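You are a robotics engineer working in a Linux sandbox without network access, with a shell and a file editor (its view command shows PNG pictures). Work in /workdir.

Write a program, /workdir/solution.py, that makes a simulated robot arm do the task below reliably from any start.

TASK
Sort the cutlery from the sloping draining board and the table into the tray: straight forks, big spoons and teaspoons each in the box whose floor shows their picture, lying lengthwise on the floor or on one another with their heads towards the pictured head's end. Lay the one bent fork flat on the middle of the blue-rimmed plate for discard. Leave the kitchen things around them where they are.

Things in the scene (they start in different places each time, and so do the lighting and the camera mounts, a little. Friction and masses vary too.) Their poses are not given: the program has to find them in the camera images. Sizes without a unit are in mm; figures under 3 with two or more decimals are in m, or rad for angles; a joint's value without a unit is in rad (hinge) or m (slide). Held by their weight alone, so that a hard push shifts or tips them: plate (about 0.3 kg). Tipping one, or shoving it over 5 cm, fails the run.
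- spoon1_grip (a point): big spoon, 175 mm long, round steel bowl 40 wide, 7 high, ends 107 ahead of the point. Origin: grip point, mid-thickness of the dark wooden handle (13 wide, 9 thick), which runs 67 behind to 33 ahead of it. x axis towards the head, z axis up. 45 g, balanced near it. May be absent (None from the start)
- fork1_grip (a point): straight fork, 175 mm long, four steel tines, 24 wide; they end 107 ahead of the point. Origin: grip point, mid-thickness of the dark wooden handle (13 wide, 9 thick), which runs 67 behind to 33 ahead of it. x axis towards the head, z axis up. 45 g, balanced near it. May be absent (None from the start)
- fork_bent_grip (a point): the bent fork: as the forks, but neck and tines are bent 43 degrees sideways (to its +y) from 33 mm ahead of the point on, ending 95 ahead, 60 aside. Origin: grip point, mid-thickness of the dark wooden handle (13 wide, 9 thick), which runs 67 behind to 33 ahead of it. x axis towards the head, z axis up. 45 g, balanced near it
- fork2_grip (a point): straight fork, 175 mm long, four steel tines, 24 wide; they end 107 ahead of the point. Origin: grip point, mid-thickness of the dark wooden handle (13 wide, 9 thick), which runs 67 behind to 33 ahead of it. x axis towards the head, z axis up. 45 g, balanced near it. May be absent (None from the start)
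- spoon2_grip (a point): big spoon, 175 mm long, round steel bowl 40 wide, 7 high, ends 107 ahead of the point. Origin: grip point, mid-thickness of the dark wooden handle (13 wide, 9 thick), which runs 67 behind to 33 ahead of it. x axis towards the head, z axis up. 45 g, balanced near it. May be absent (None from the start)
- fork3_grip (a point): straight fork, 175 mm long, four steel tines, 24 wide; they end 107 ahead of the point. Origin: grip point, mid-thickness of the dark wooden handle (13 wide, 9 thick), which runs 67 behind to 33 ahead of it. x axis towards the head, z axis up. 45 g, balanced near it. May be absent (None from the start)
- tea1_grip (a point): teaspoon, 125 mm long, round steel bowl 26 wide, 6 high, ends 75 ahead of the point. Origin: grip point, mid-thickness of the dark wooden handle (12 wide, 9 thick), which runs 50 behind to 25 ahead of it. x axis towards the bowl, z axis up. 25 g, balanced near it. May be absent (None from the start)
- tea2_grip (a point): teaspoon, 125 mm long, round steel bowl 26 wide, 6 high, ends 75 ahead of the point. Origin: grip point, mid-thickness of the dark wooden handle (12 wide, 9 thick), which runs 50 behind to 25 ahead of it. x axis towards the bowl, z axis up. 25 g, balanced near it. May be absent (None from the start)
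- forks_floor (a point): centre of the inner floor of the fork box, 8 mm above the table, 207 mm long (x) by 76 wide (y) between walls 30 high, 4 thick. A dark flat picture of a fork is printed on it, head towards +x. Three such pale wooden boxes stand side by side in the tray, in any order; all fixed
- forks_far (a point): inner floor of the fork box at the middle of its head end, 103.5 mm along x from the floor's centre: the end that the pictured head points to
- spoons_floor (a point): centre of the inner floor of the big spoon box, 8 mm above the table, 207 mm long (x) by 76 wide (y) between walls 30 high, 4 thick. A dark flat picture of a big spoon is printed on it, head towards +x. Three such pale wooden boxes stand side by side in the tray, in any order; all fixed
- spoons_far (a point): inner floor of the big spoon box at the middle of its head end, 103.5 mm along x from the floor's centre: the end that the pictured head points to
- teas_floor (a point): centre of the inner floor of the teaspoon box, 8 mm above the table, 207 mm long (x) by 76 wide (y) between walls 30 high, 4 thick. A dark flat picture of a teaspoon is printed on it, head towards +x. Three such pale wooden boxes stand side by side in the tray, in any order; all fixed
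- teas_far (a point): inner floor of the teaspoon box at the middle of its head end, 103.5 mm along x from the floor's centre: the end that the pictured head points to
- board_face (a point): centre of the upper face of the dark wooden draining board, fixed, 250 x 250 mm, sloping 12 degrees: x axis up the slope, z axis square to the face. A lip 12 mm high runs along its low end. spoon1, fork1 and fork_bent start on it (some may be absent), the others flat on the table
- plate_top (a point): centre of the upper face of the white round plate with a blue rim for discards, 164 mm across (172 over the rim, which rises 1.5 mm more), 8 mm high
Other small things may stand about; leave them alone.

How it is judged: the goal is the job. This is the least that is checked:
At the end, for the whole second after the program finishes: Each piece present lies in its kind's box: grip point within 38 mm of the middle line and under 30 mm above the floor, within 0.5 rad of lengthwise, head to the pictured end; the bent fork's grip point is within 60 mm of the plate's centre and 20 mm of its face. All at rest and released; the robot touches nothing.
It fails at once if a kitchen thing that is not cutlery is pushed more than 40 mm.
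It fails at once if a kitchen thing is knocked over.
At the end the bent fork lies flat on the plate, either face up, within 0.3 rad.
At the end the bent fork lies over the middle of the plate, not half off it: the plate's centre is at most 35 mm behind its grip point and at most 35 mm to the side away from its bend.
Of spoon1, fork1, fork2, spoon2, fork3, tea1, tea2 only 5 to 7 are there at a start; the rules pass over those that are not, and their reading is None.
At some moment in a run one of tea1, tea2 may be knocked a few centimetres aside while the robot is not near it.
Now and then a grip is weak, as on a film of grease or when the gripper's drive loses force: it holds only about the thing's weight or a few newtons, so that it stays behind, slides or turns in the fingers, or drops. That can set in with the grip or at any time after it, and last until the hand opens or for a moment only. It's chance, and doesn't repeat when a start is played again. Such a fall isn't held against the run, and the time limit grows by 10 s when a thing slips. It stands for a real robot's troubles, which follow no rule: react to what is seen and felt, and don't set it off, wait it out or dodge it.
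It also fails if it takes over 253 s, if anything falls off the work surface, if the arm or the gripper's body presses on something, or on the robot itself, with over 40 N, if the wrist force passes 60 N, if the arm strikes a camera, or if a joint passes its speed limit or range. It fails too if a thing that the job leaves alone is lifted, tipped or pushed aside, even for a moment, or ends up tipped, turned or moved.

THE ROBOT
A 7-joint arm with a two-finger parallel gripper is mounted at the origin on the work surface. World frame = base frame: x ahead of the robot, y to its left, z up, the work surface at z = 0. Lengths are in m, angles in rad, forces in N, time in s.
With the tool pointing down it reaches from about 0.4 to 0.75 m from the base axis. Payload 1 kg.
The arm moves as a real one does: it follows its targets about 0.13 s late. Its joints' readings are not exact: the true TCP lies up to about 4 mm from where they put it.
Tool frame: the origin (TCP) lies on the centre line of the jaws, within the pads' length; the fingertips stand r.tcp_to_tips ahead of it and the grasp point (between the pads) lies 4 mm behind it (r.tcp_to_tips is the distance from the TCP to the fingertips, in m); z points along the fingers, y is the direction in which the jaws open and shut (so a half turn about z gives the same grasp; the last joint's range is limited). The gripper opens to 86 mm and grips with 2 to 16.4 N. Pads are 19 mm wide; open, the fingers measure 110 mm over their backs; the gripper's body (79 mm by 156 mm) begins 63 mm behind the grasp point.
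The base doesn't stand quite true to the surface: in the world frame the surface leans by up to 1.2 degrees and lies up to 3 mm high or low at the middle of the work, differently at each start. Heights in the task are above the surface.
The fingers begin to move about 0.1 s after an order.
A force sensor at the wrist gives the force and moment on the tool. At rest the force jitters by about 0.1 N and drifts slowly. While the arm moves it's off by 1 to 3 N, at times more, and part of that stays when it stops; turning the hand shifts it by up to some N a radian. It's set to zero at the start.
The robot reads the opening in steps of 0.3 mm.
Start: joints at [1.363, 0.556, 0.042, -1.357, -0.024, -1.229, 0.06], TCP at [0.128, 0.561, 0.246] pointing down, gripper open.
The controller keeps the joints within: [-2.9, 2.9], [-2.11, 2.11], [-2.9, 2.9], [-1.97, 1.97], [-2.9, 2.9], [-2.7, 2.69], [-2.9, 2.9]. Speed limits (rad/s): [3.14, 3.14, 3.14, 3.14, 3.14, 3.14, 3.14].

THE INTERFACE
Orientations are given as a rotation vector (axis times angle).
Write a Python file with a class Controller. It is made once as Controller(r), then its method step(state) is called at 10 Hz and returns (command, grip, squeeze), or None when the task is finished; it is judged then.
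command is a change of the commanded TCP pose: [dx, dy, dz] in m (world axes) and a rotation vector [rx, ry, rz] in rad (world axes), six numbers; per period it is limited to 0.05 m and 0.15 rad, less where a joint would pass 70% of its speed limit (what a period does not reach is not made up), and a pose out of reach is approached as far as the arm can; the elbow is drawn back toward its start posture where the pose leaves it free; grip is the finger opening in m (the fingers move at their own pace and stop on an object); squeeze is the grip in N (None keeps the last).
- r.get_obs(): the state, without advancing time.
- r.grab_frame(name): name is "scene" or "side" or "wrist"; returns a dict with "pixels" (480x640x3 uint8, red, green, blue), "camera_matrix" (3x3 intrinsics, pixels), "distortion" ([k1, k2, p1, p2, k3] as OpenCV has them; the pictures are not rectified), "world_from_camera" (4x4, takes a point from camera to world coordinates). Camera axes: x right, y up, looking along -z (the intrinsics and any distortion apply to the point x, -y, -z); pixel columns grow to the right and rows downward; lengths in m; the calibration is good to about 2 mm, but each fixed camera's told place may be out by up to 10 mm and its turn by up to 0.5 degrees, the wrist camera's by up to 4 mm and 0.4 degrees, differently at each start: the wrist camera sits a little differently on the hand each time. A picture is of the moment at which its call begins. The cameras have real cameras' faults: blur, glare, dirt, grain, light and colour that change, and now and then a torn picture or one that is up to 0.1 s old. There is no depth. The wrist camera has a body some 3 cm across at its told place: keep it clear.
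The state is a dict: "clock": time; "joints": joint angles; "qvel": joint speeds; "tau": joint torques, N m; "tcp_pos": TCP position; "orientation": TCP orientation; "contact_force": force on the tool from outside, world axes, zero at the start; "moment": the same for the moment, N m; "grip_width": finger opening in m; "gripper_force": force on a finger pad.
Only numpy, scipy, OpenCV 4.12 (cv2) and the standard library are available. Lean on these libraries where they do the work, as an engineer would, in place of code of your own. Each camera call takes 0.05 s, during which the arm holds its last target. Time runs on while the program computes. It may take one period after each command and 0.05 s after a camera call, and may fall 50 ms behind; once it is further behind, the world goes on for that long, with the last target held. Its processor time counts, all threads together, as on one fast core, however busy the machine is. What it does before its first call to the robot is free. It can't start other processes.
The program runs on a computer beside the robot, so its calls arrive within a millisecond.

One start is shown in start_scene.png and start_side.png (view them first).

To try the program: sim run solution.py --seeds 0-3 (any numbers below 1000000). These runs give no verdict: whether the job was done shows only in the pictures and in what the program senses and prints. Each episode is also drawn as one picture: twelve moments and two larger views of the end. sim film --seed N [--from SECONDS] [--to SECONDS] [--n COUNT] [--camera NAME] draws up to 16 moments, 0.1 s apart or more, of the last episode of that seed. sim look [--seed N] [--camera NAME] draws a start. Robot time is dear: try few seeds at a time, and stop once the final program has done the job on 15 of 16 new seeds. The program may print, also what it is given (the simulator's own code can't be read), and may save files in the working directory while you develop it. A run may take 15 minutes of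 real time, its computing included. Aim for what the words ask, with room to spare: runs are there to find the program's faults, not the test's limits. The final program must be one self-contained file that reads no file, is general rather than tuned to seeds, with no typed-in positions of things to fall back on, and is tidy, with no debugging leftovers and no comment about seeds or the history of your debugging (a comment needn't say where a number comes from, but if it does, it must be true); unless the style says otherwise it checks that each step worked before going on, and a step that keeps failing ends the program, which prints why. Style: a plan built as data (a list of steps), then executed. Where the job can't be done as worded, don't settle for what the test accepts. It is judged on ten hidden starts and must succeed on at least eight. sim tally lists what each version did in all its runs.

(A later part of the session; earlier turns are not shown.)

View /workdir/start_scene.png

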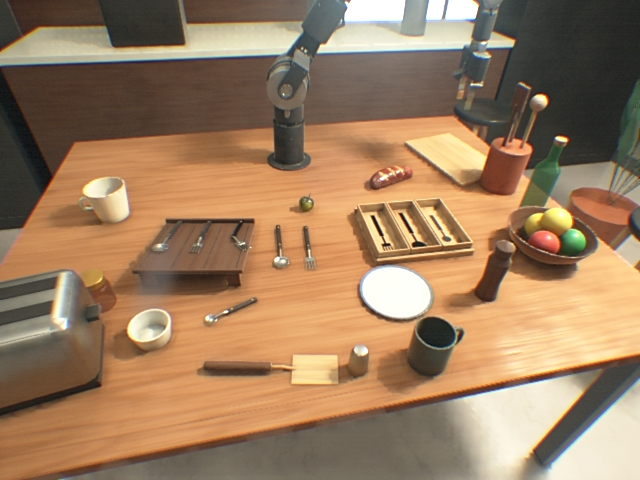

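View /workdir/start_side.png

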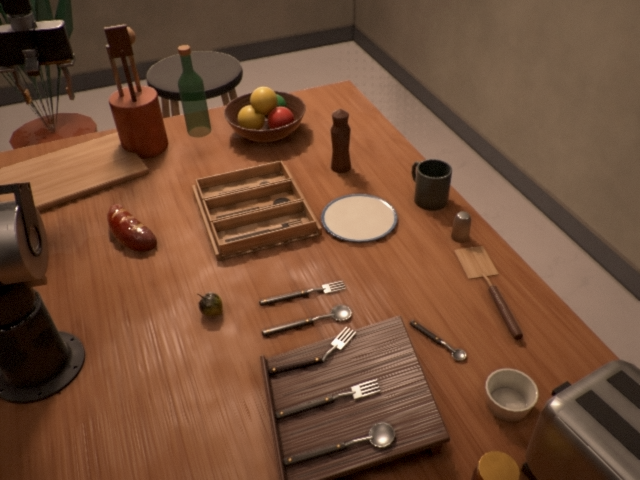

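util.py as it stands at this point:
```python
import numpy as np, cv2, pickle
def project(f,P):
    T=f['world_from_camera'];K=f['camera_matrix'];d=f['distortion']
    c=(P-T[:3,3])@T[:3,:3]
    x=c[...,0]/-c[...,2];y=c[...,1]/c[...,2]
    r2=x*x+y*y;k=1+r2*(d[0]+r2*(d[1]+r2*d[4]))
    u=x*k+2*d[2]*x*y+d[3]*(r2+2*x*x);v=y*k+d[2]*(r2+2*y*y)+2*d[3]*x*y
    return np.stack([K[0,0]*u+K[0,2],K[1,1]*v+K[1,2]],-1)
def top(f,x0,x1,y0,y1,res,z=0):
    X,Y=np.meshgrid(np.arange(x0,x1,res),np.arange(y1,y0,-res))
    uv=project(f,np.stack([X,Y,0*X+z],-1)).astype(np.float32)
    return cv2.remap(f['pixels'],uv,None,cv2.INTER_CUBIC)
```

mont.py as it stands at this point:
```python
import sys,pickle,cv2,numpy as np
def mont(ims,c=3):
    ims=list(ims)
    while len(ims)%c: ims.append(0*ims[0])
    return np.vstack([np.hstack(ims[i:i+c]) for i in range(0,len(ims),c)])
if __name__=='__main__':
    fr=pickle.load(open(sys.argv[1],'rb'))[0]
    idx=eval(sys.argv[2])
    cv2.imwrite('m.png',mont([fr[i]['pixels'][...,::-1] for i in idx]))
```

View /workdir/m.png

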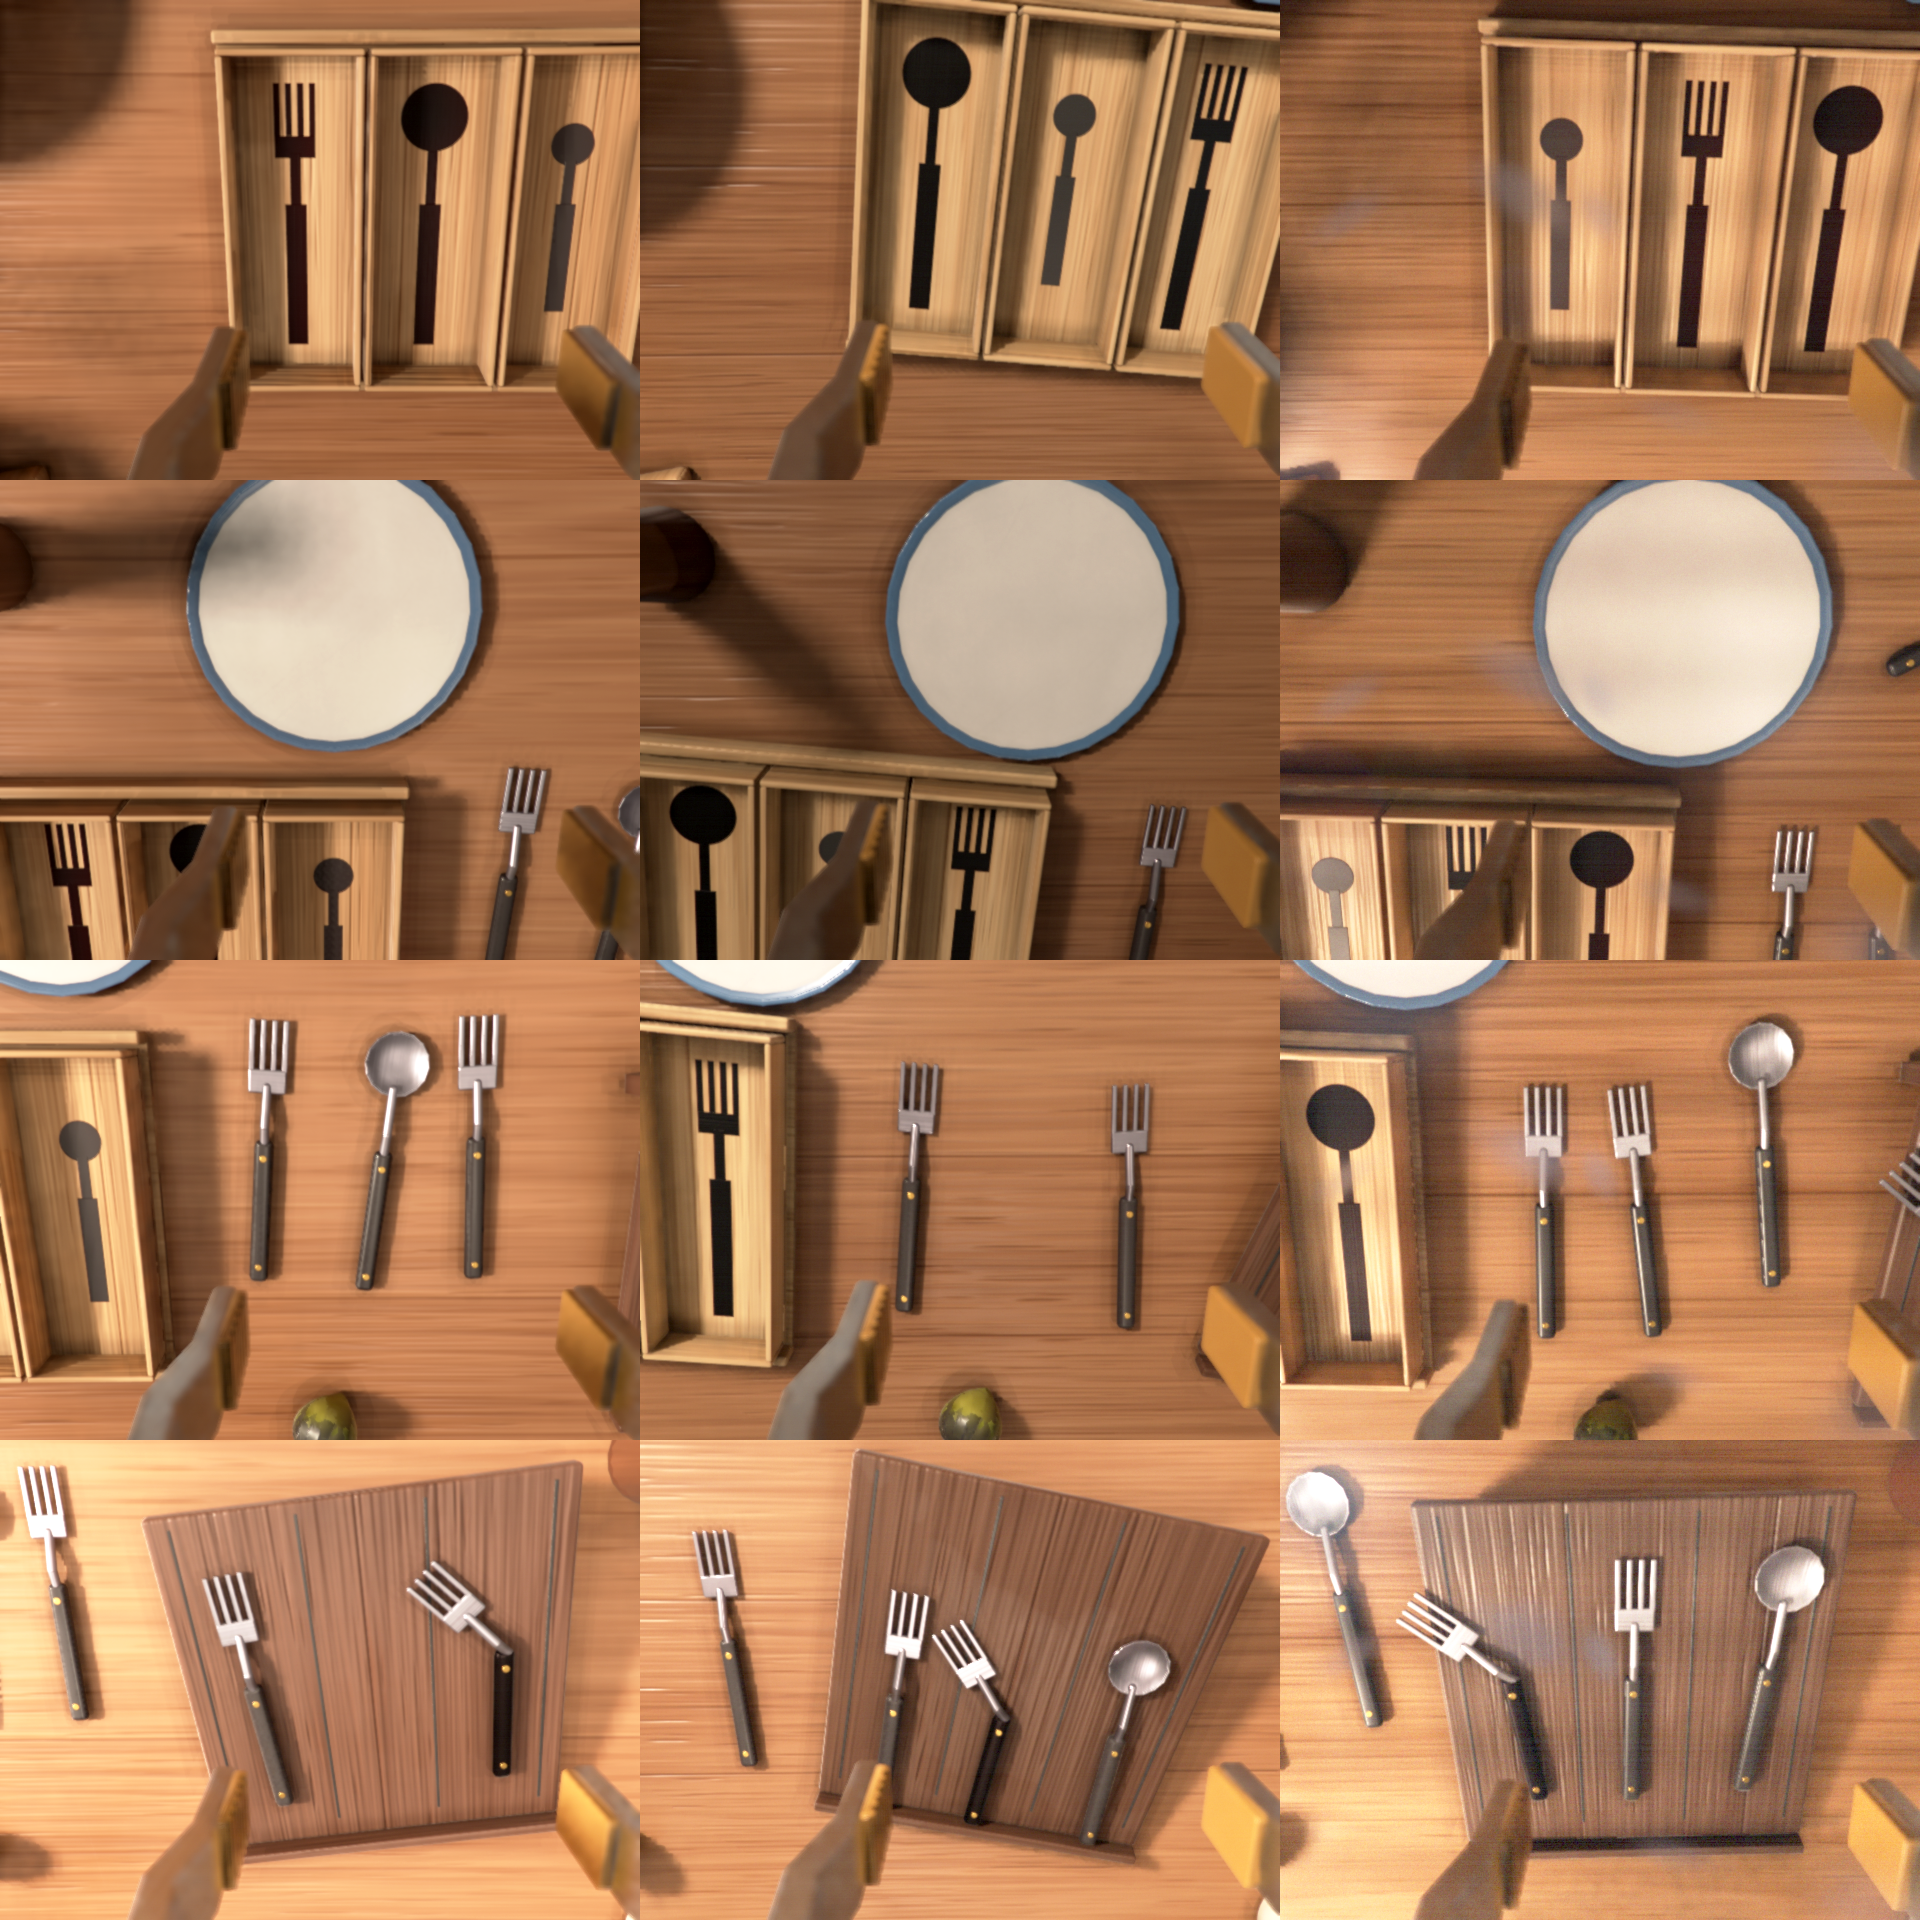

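```bash
cd /workdir; cat > kin.py <<'E'
import pickle,numpy as np
from scipy.spatial.transform import Rotation as R
from scipy.optimize import least_squares
log=pickle.load(open('data/c0.pkl','rb'))[1]
def fk(q,d):
    Rr=R.identity();p=np.zeros(3)
    for i,(ax,sg) in enumerate(zip('zyzyzyz',[1,1,1,-1,1,-1,1])):
        p=p+Rr.apply(d[3*i:3*i+3]); Rr=Rr*R.from_euler(ax,sg*q[i])
    return p+Rr.apply(d[21:24]),Rr
if __name__=='__main__':
  L=log[::4]
  for s in L[::15]: print((fk(s['joints'],np.zeros(24))[1].inv()*R.from_rotvec(s['orientation'])).as_rotvec())
  def ex(x):
    d=np.zeros(24); d[[5,11,17,23]]=x[:4]; d[9]=x[4]; d[15]=x[5]; return d
  r=least_squares(lambda x:np.concatenate([fk(s['joints'],ex(x))[0]-s['tcp_pos'] for s in L]),np.ones(6)*.1)
  print(r.x,abs(r.fun).max())
E
python3 kin.py
cat > riv.py <<'E'
from util import *
from mont import mont
from scipy import ndimage as ni
def ray(f,uv):
    n=cv2.undistortPoints(np.array(uv,float).reshape(-1,1,2),f['camera_matrix'],f['distortion']).reshape(-1,2)
    d=np.c_[n[:,0],-n[:,1],-np.ones(len(n))]@f['world_from_camera'][:3,:3].T
    return d
def onz(f,uv,z):
    d=ray(f,uv);o=f['world_from_camera'][:3,3]
    return o+d*((z-o[2])/d[:,2])[:,None]
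if __name__=='__main__':
  fr=pickle.load(open('data/c0.pkl','rb'))[0]
  a=top(fr[9],.37,.61,-.13,.07,.00025,0.004)
  b=top(fr[5],.63,.77,-.27,0.01,.00025,0.004)
  c=top(fr[2],.36,.6,.14,0.44,.00025,0.008)
  W=np.zeros((1200,2500,3),np.uint8);W[:800,:960]=a[:800,:960];W[:b.shape[0],960:960+b.shape[1]]=b;W[:1200,1530:1530+960]=c[:1200,:960]
  cv2.imwrite('m.png',W[...,::-1])
E
python3 riv.py
```

View /workdir/m.png

```text
[ 1.34882415e-16 -4.52673558e-16 -3.14159265e+00]
[7.34530119e-16 5.62691285e-16 3.14159265e+00]
[-4.78219470e-16 -5.51791696e-16  3.14159265e+00]
[-4.35813256e-16  6.38988408e-16  3.14159265e+00]
[ 3.75150477e+00  4.74772833e-01  3.48484522e-01  3.80249632e+00
 -1.98773370e-02 -3.10203788e-03] 0.03605324023129863
```

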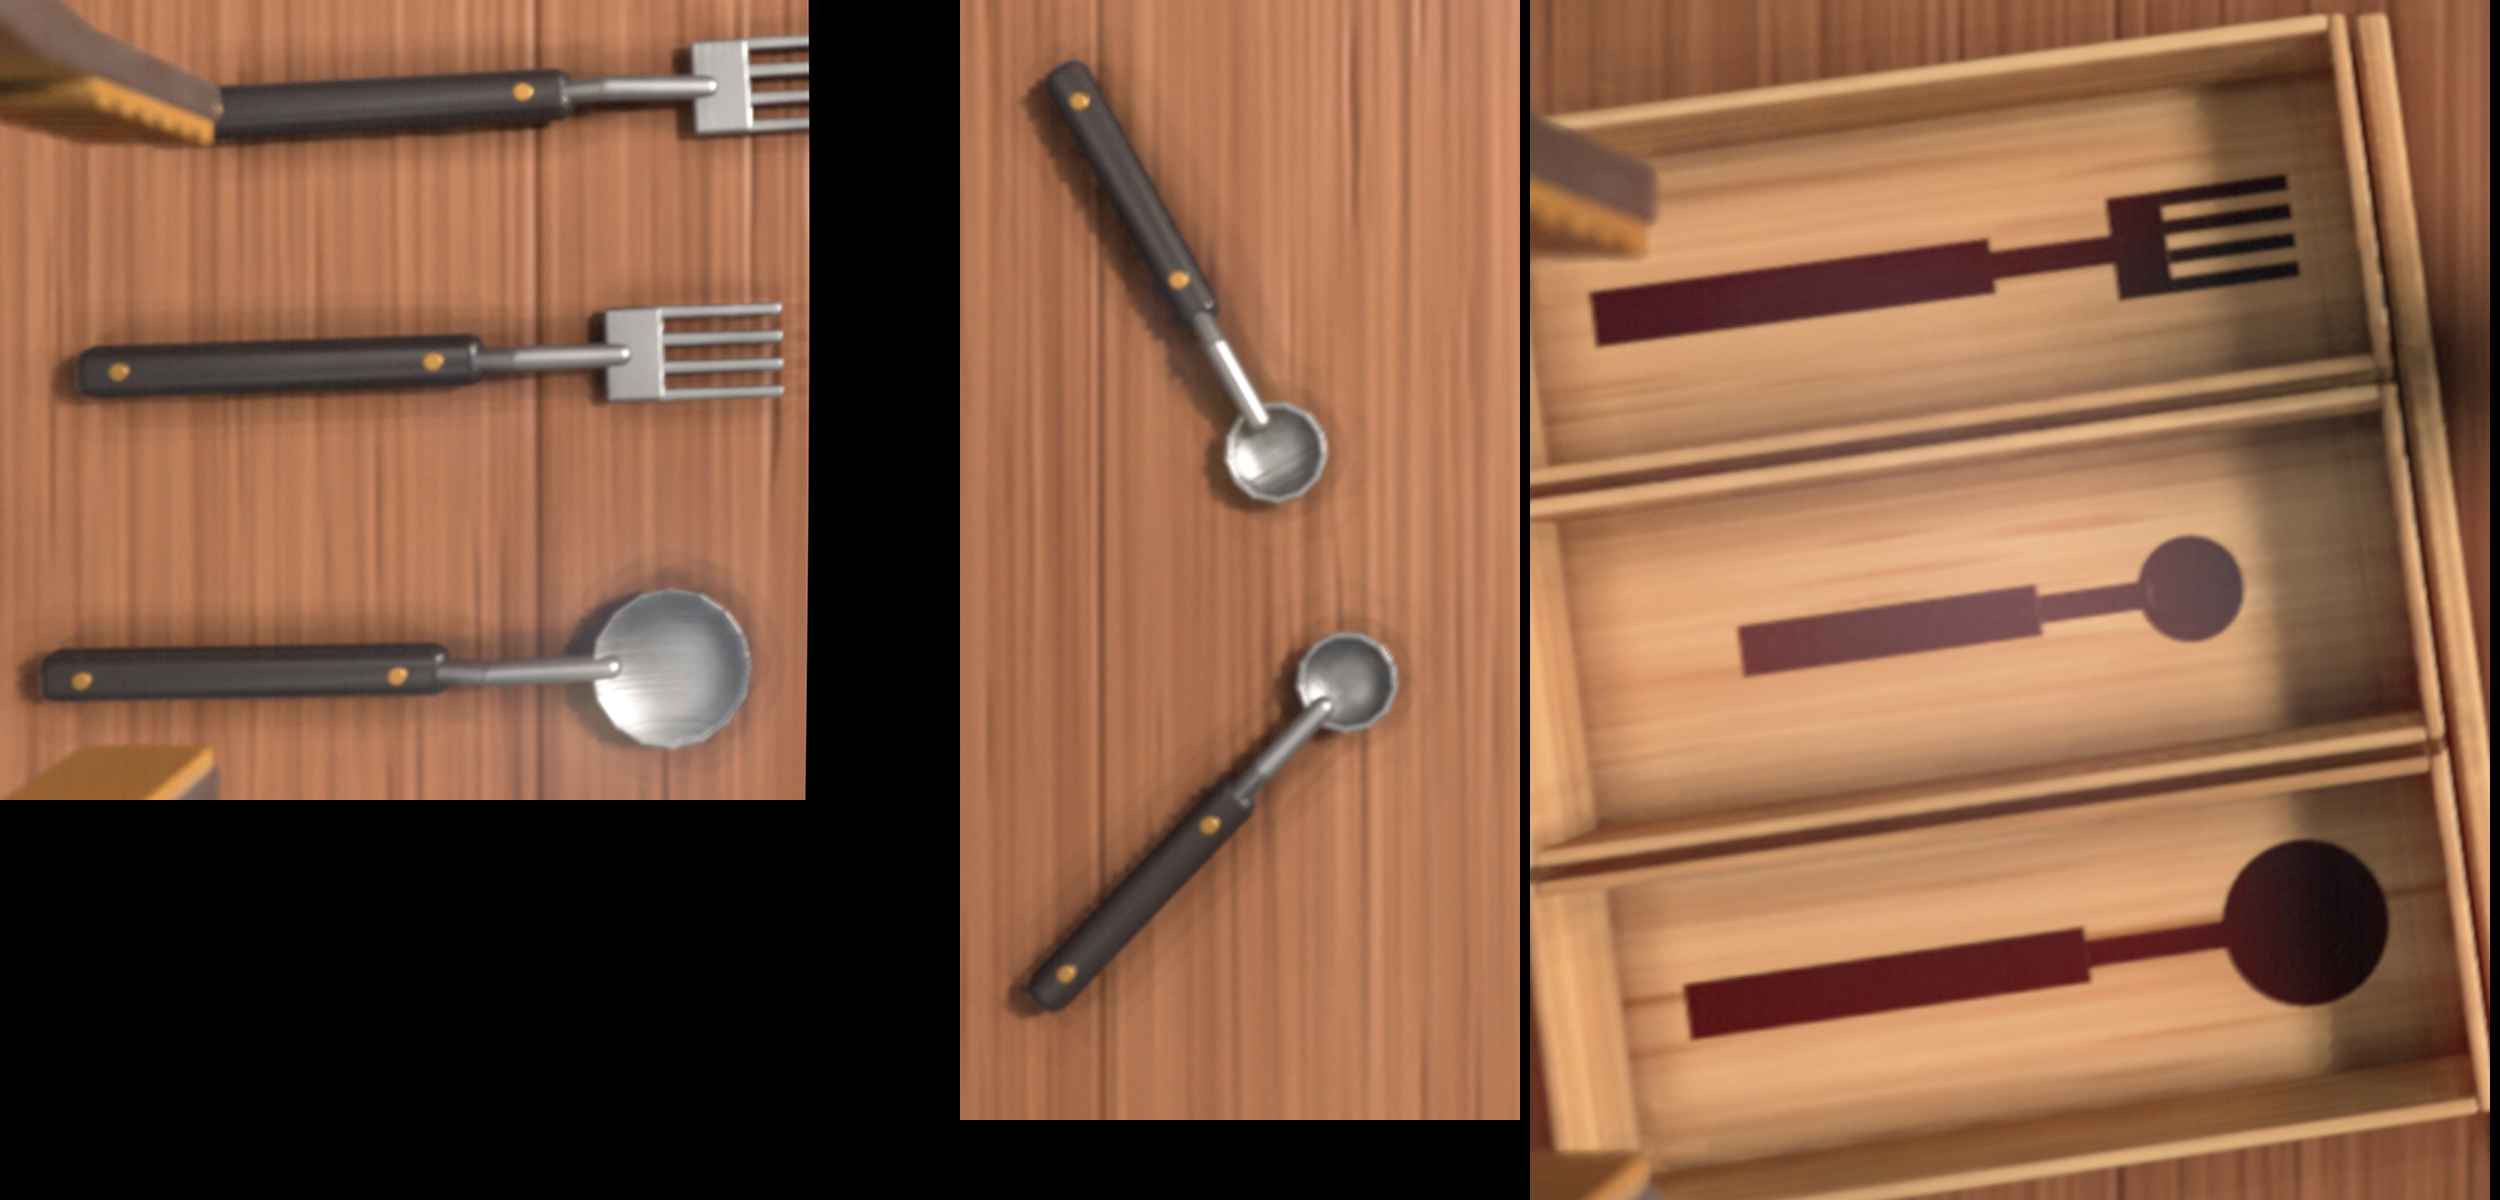

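```bash
cd /workdir; cat >> kin.py <<'E'
  A=np.vstack([np.stack([fk(s['joints'],np.eye(24)[i])[0] for i in range(24)],1) for s in L]); b=np.concatenate([s['tcp_pos'] for s in L])
  x=np.linalg.lstsq(A,b,rcond=1e-6)[0]; print(x.reshape(8,3).round(4),abs(A@x-b).max()); np.save('data/kin.npy',x)
E
python3 kin.py | tail -9
cat > exp2.py <<'E'
exec(open('/workdir/collect.py').read().replace('class Controller','class Base'))
class Controller(Base):
    def wait(s,n):
        for i in range(n):
            yield np.zeros(6); print(' w',round(s.st['grip_width'],4),round(s.st['gripper_force'],2),s.st['contact_force'])
    def pick(s,x,y):
        s.grip=0.04
        yield from s.move((x,y,0.16),down(0)); s.snap()
        yield from s.move((x,y,0.009),down(0)); s.snap()
        s.grip=0; yield from s.wait(9); s.snap()
        yield from s.move((x,y,0.10),down(0)); s.snap()
    def run(s):
        yield from s.move([0.3,0.45,0.28],down(0.8))
        yield from s.pick(0.455,-0.022)
        yield from s.move((0.55,-0.03,0.12),R.from_euler('x',1.75)*down(0))
        s.snap();s.snap('side');s.grip=0.05; yield from s.wait(8)
        yield from s.move((0.55,-0.03,0.2),R.from_euler('x',1.2)*down(0))
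        yield from s.move((0.55,-0.03,0.22),down(0)); s.snap()
        yield from s.pick(0.452,-0.101)
        yield from s.move((0.47,0.24,0.10),down(0.5)); s.snap()
        s.grip=0.05; yield from s.wait(5)
        yield from s.move((0.48,0.24,0.22),down(0)); s.snap()
        yield from s.move((0.48,0.28,0.22),down(0)); s.snap()
        for p in [(0.7,0,0.3),(0.76,0,0.2),(0.8,0,0.1),(0.38,0,0.12)]:
            yield from s.move(p,down(0)); s.p=s.st['tcp_pos'].copy(); s.snap()
        pickle.dump((s.fr,s.log),open(f'data/e0.pkl','wb'))
    def step(s,st):
        c=super().step(st)
        return c and (c[0],c[1],16)
E
cat collect.py | sed 's/class Controller/class Base/' > exp2b.py; tail -n +2 exp2.py >> exp2b.py; sim run exp2b.py --seeds 1;  python3 mont.py data/e0.pkl "range(15)"
```

View /workdir/m.png

```text
 -1.98773370e-02 -3.10203788e-03] 0.03605324023129863
[[ 0.      0.      0.1411]
 [ 0.      0.0471  0.1411]
 [ 0.      0.0471  0.2266]
 [ 0.     -0.0363  0.2266]
 [ 0.     -0.0363  0.1759]
 [-0.     -0.023   0.1759]
 [ 0.     -0.0229  0.1506]
 [ 0.     -0.      0.1506]] 1.7208456881689926e-15
seed 1: stopped at 10.96 s: the arm or the gripper's body pressed on something with over 40 N (arm wrist2 on board_c0) (10.96 s)
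  peaks (forces smoothed over 0.04 s; joint_speed as a share of its limit): {'wrist_N': 11.49, 'joint_speed': 0.28}
  printed:
    [0.3, 0.45, 0.28] [0.0015 0.0002 0.0009] [ 0.0001 -0.0022 -0.0019] [ 1.0844  0.4914 -0.0925 -1.3782  0.0437 -1.2727  0.1919] [-0.6484 -0.0569 -0.2367]
    (0.455, -0.022, 0.16) [ 0.0019 -0.     -0.    ] [-0.0023 -0.0005 -0.0007] [ 0.2351  0.5317 -0.3264 -1.7617  0.2092 -0.8818 -0.1822] [-1.5866 -0.1013 -0.1709]
    (0.455, -0.022, 0.009) [ 0.0023 -0.0003  0.0009] [-0.0029 -0.0022 -0.0004] [ 0.1525  0.7775 -0.2161 -1.8744  0.302  -0.5189 -0.2661] [-1.3075  0.3564  0.1563]
     w 0.04 0.0 [-1.4906  0.4858  0.414 ]
     w 0.0288 0.0 [-1.4484  0.1954 -0.1872]
     w 0.0128 15.89 [-1.7104  0.179   0.3975]
     w 0.0128 15.91 [-1.5063  0.3066  0.2281]
     w 0.0128 15.91 [-1.3197  0.4698  0.0308]
     w 0.0128 15.91 [-1.4688  0.2712  0.0719]
     w 0.0128 15.91 [-1.5268  0.395  -0.1422]
     w 0.0128 15.91 [-1.5715  0.5067  0.1739]
     w 0.0128 15.91 [-1.3501  0.4939  0.2227]
    (0.455, -0.022, 0.1) [ 0.0006 -0.0001 -0.0008] [-0.002   0.0021 -0.0013] [ 0.2037  0.6213 -0.2862 -1.8255  0.2454 -0.7314 -0.2145] [-1.3075  0.4155 -0.3885]
seed 1 drawn, picture: /workdir/pics/film_6_1.png
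1 run
Traceback (most recent call last):
  File "/workdir/mont.py", line 7, in <module>
    fr=pickle.load(open(sys.argv[1],'rb'))[0]
                   ~~~~^^^^^^^^^^^^^^^^^^
FileNotFoundError: [Errno 2] No such file or directory: 'data/e0.pkl'
```

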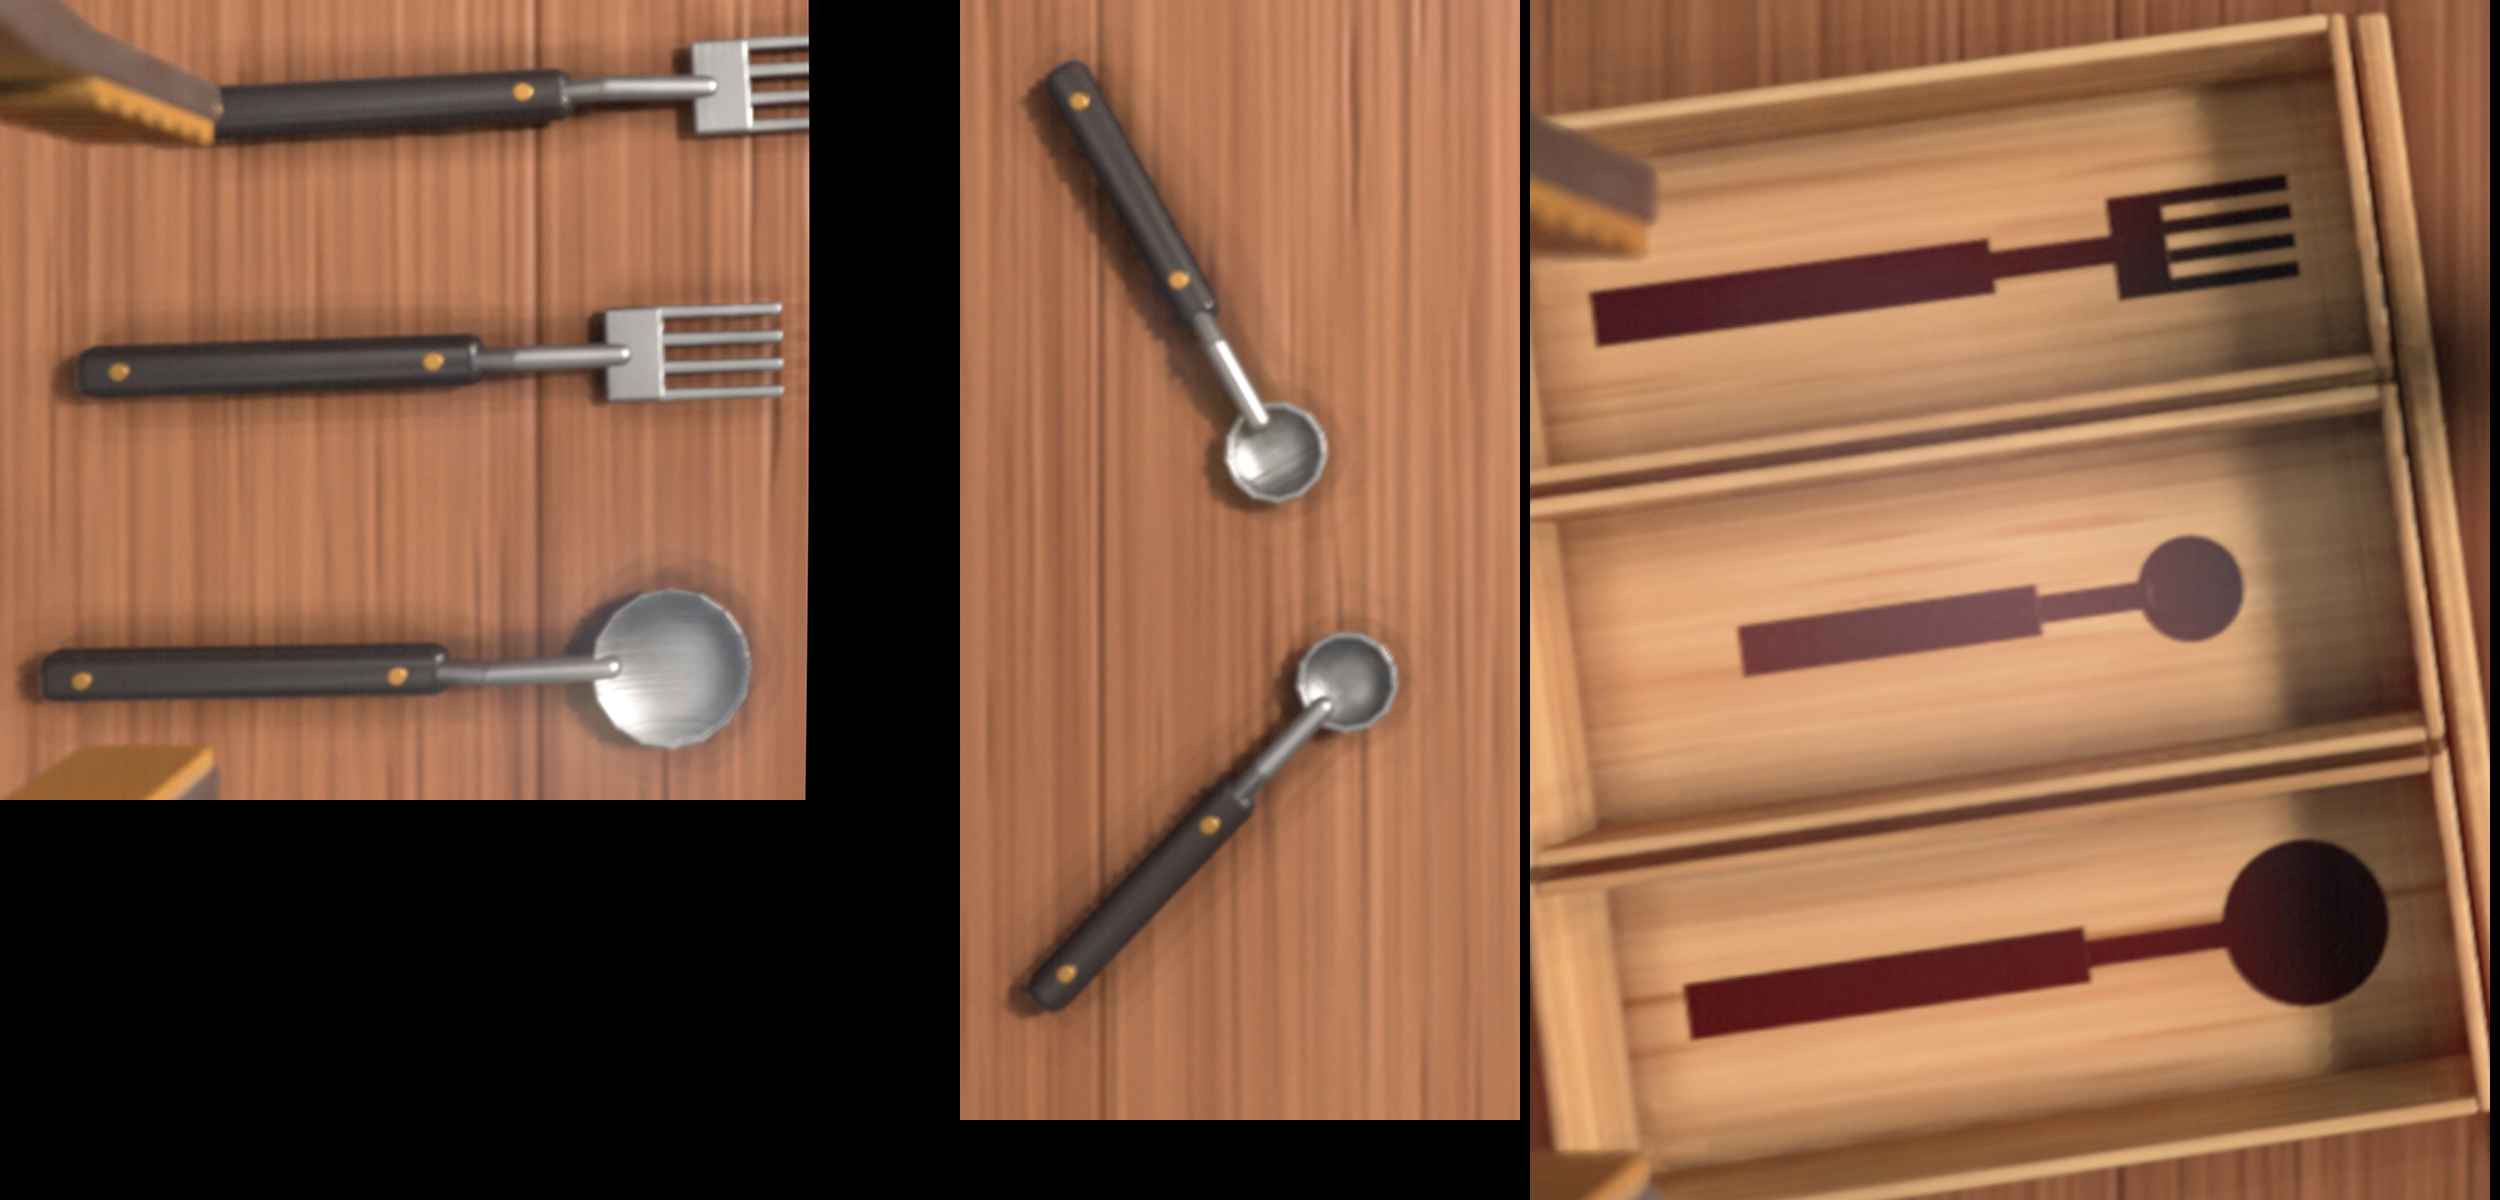

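```bash
cd /workdir; sed -i "s/yield from s.move((0.55,-0.03,0.12),R.from_euler('x',1.75)\*down(0))/yield from s.move((0.55,-0.03,0.24),down(0)); yield from s.move((0.55,-0.03,0.24),R.from_euler('x',1.7)*down(0)); yield from s.move((0.55,0.03,0.2),R.from_euler('x',1.7)*down(0))/; s/,(0.8,0,0.1),(0.38,0,0.12)/,(0.38,0,0.12)/" exp2b.py; sim run exp2b.py --seeds 1 | grep -v ' w ';  python3 mont.py data/e0.pkl "range(15)"
```

View /workdir/m.png

```text
seed 1: ran (35.85 s)
  peaks (forces smoothed over 0.04 s; joint_speed as a share of its limit): {'wrist_N': 2.59, 'joint_speed': 0.44}
  printed:
    [0.3, 0.45, 0.28] [0.0015 0.0002 0.0009] [ 0.0001 -0.0022 -0.0019] [ 1.0844  0.4914 -0.0925 -1.3782  0.0437 -1.2727  0.1919] [-0.6484 -0.0569 -0.2367]
    (0.455, -0.022, 0.16) [ 0.0019 -0.     -0.    ] [-0.0023 -0.0005 -0.0007] [ 0.2351  0.5317 -0.3264 -1.7617  0.2092 -0.8818 -0.1822] [-1.5866 -0.1013 -0.1709]
    (0.455, -0.022, 0.009) [ 0.0023 -0.0003  0.0009] [-0.0029 -0.0022 -0.0004] [ 0.1525  0.7775 -0.2161 -1.8744  0.302  -0.5189 -0.2661] [-1.3075  0.3564  0.1563]
    (0.455, -0.022, 0.1) [ 0.0006 -0.0001 -0.0008] [-0.002   0.0021 -0.0013] [ 0.2037  0.6213 -0.2862 -1.8255  0.2454 -0.7314 -0.2145] [-1.3075  0.4155 -0.3885]
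    (0.55, -0.03, 0.24) [ 0.0021 -0.0004  0.0011] [-0.0032 -0.0018 -0.001 ] [ 0.1013  0.5695 -0.1831 -1.3855  0.1024 -1.1941 -0.09  ] [-1.2124  0.2381 -0.5809]
    (0.55, -0.03, 0.24) [ 0.002  -0.0006  0.0009] [-0.0023 -0.0011 -0.0012] [-0.8601  1.1008  0.5827 -1.312   0.9324 -1.7494 -0.639 ] [-0.9472  0.571  -2.0041]
    (0.55, 0.03, 0.2) [0.0018 0.0003 0.0007] [-0.0034 -0.0012  0.0003] [-0.811   1.1439  0.6121 -1.4086  0.9215 -1.6138 -0.7339] [-1.041   0.1669 -2.108 ]
    (0.55, -0.03, 0.2) [ 0.0012 -0.0003 -0.0001] [-0.0021  0.0019 -0.0008] [-0.7844  0.8966  0.5043 -1.3734  0.6934 -1.512  -0.6004] [-1.43   -0.1304 -1.1104]
    (0.55, -0.03, 0.22) [ 0.0001 -0.0011  0.0002] [-0.0047  0.0015 -0.0026] [-0.0629  0.5209  0.0817 -1.4955 -0.0501 -1.1286  0.0321] [-1.5098  0.266  -0.105 ]
    (0.452, -0.101, 0.16) [ 0.0019 -0.0007  0.0003] [-0.0028 -0.001  -0.0015] [-0.1473  0.4556 -0.0265 -1.8226  0.0119 -0.8622 -0.1774] [-1.3122  0.0151 -0.0631]
    (0.452, -0.101, 0.009) [ 0.002  -0.0003  0.0009] [-0.003  -0.002  -0.0008] [-0.1317  0.7345 -0.0489 -1.9153  0.064  -0.4908 -0.2236] [-1.0161  0.2642 -0.2073]
    (0.452, -0.101, 0.1) [ 0.0008 -0.0001 -0.0006] [-0.0018  0.0018 -0.0012] [-0.1074  0.5689 -0.0826 -1.8647  0.0648 -0.712  -0.2249] [-1.0912  0.5205 -0.313 ]
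    (0.47, 0.24, 0.1) [0.0011 0.001  0.0001] [-0.0016 -0.0012  0.0017] [ 0.4987  0.6403  0.0314 -1.6931 -0.0287 -0.8084  0.042 ] [-0.6987 -0.2273 -1.0359]
    (0.48, 0.24, 0.22) [0.001  0.0002 0.0002] [-0.0027  0.0001 -0.0012] [ 0.5621  0.532  -0.082  -1.495   0.0436 -1.1177  0.4735] [-1.6449  0.1717 -0.108 ]
    (0.48, 0.28, 0.22) [0.0012 0.0006 0.0006] [-0.0028 -0.0012  0.001 ] [ 0.5986  0.5598 -0.0412 -1.4396  0.0207 -1.1432  0.5541] [-0.7297 -0.092  -0.0242]
    (0.7, 0, 0.3) [ 0.0018  0.0003 -0.001 ] [-0.0025  0.0009  0.0015] [-0.0176  0.8492  0.1712 -0.6489 -0.1311 -1.6513  0.0842] [-1.2022  0.1772  0.2873]
    (0.76, 0, 0.2) [ 0.0005 -0.0008  0.0022] [-0.003  -0.0034 -0.0013] [-0.0237  1.0638  0.2508 -0.4716 -0.2222 -1.6155  0.0905] [-1.3724  0.3311  0.3267]
    (0.38, 0, 0.12) [ 0.0002  0.0003 -0.0003] [-0.0018 -0.0028 -0.0007] [ 0.4617  0.569  -0.5468 -1.9653  0.4352 -0.7215 -0.3465] [-0.8721  0.03    0.0916]
seed 1 drawn, picture: /workdir/pics/film_7_1.png
1 run
```

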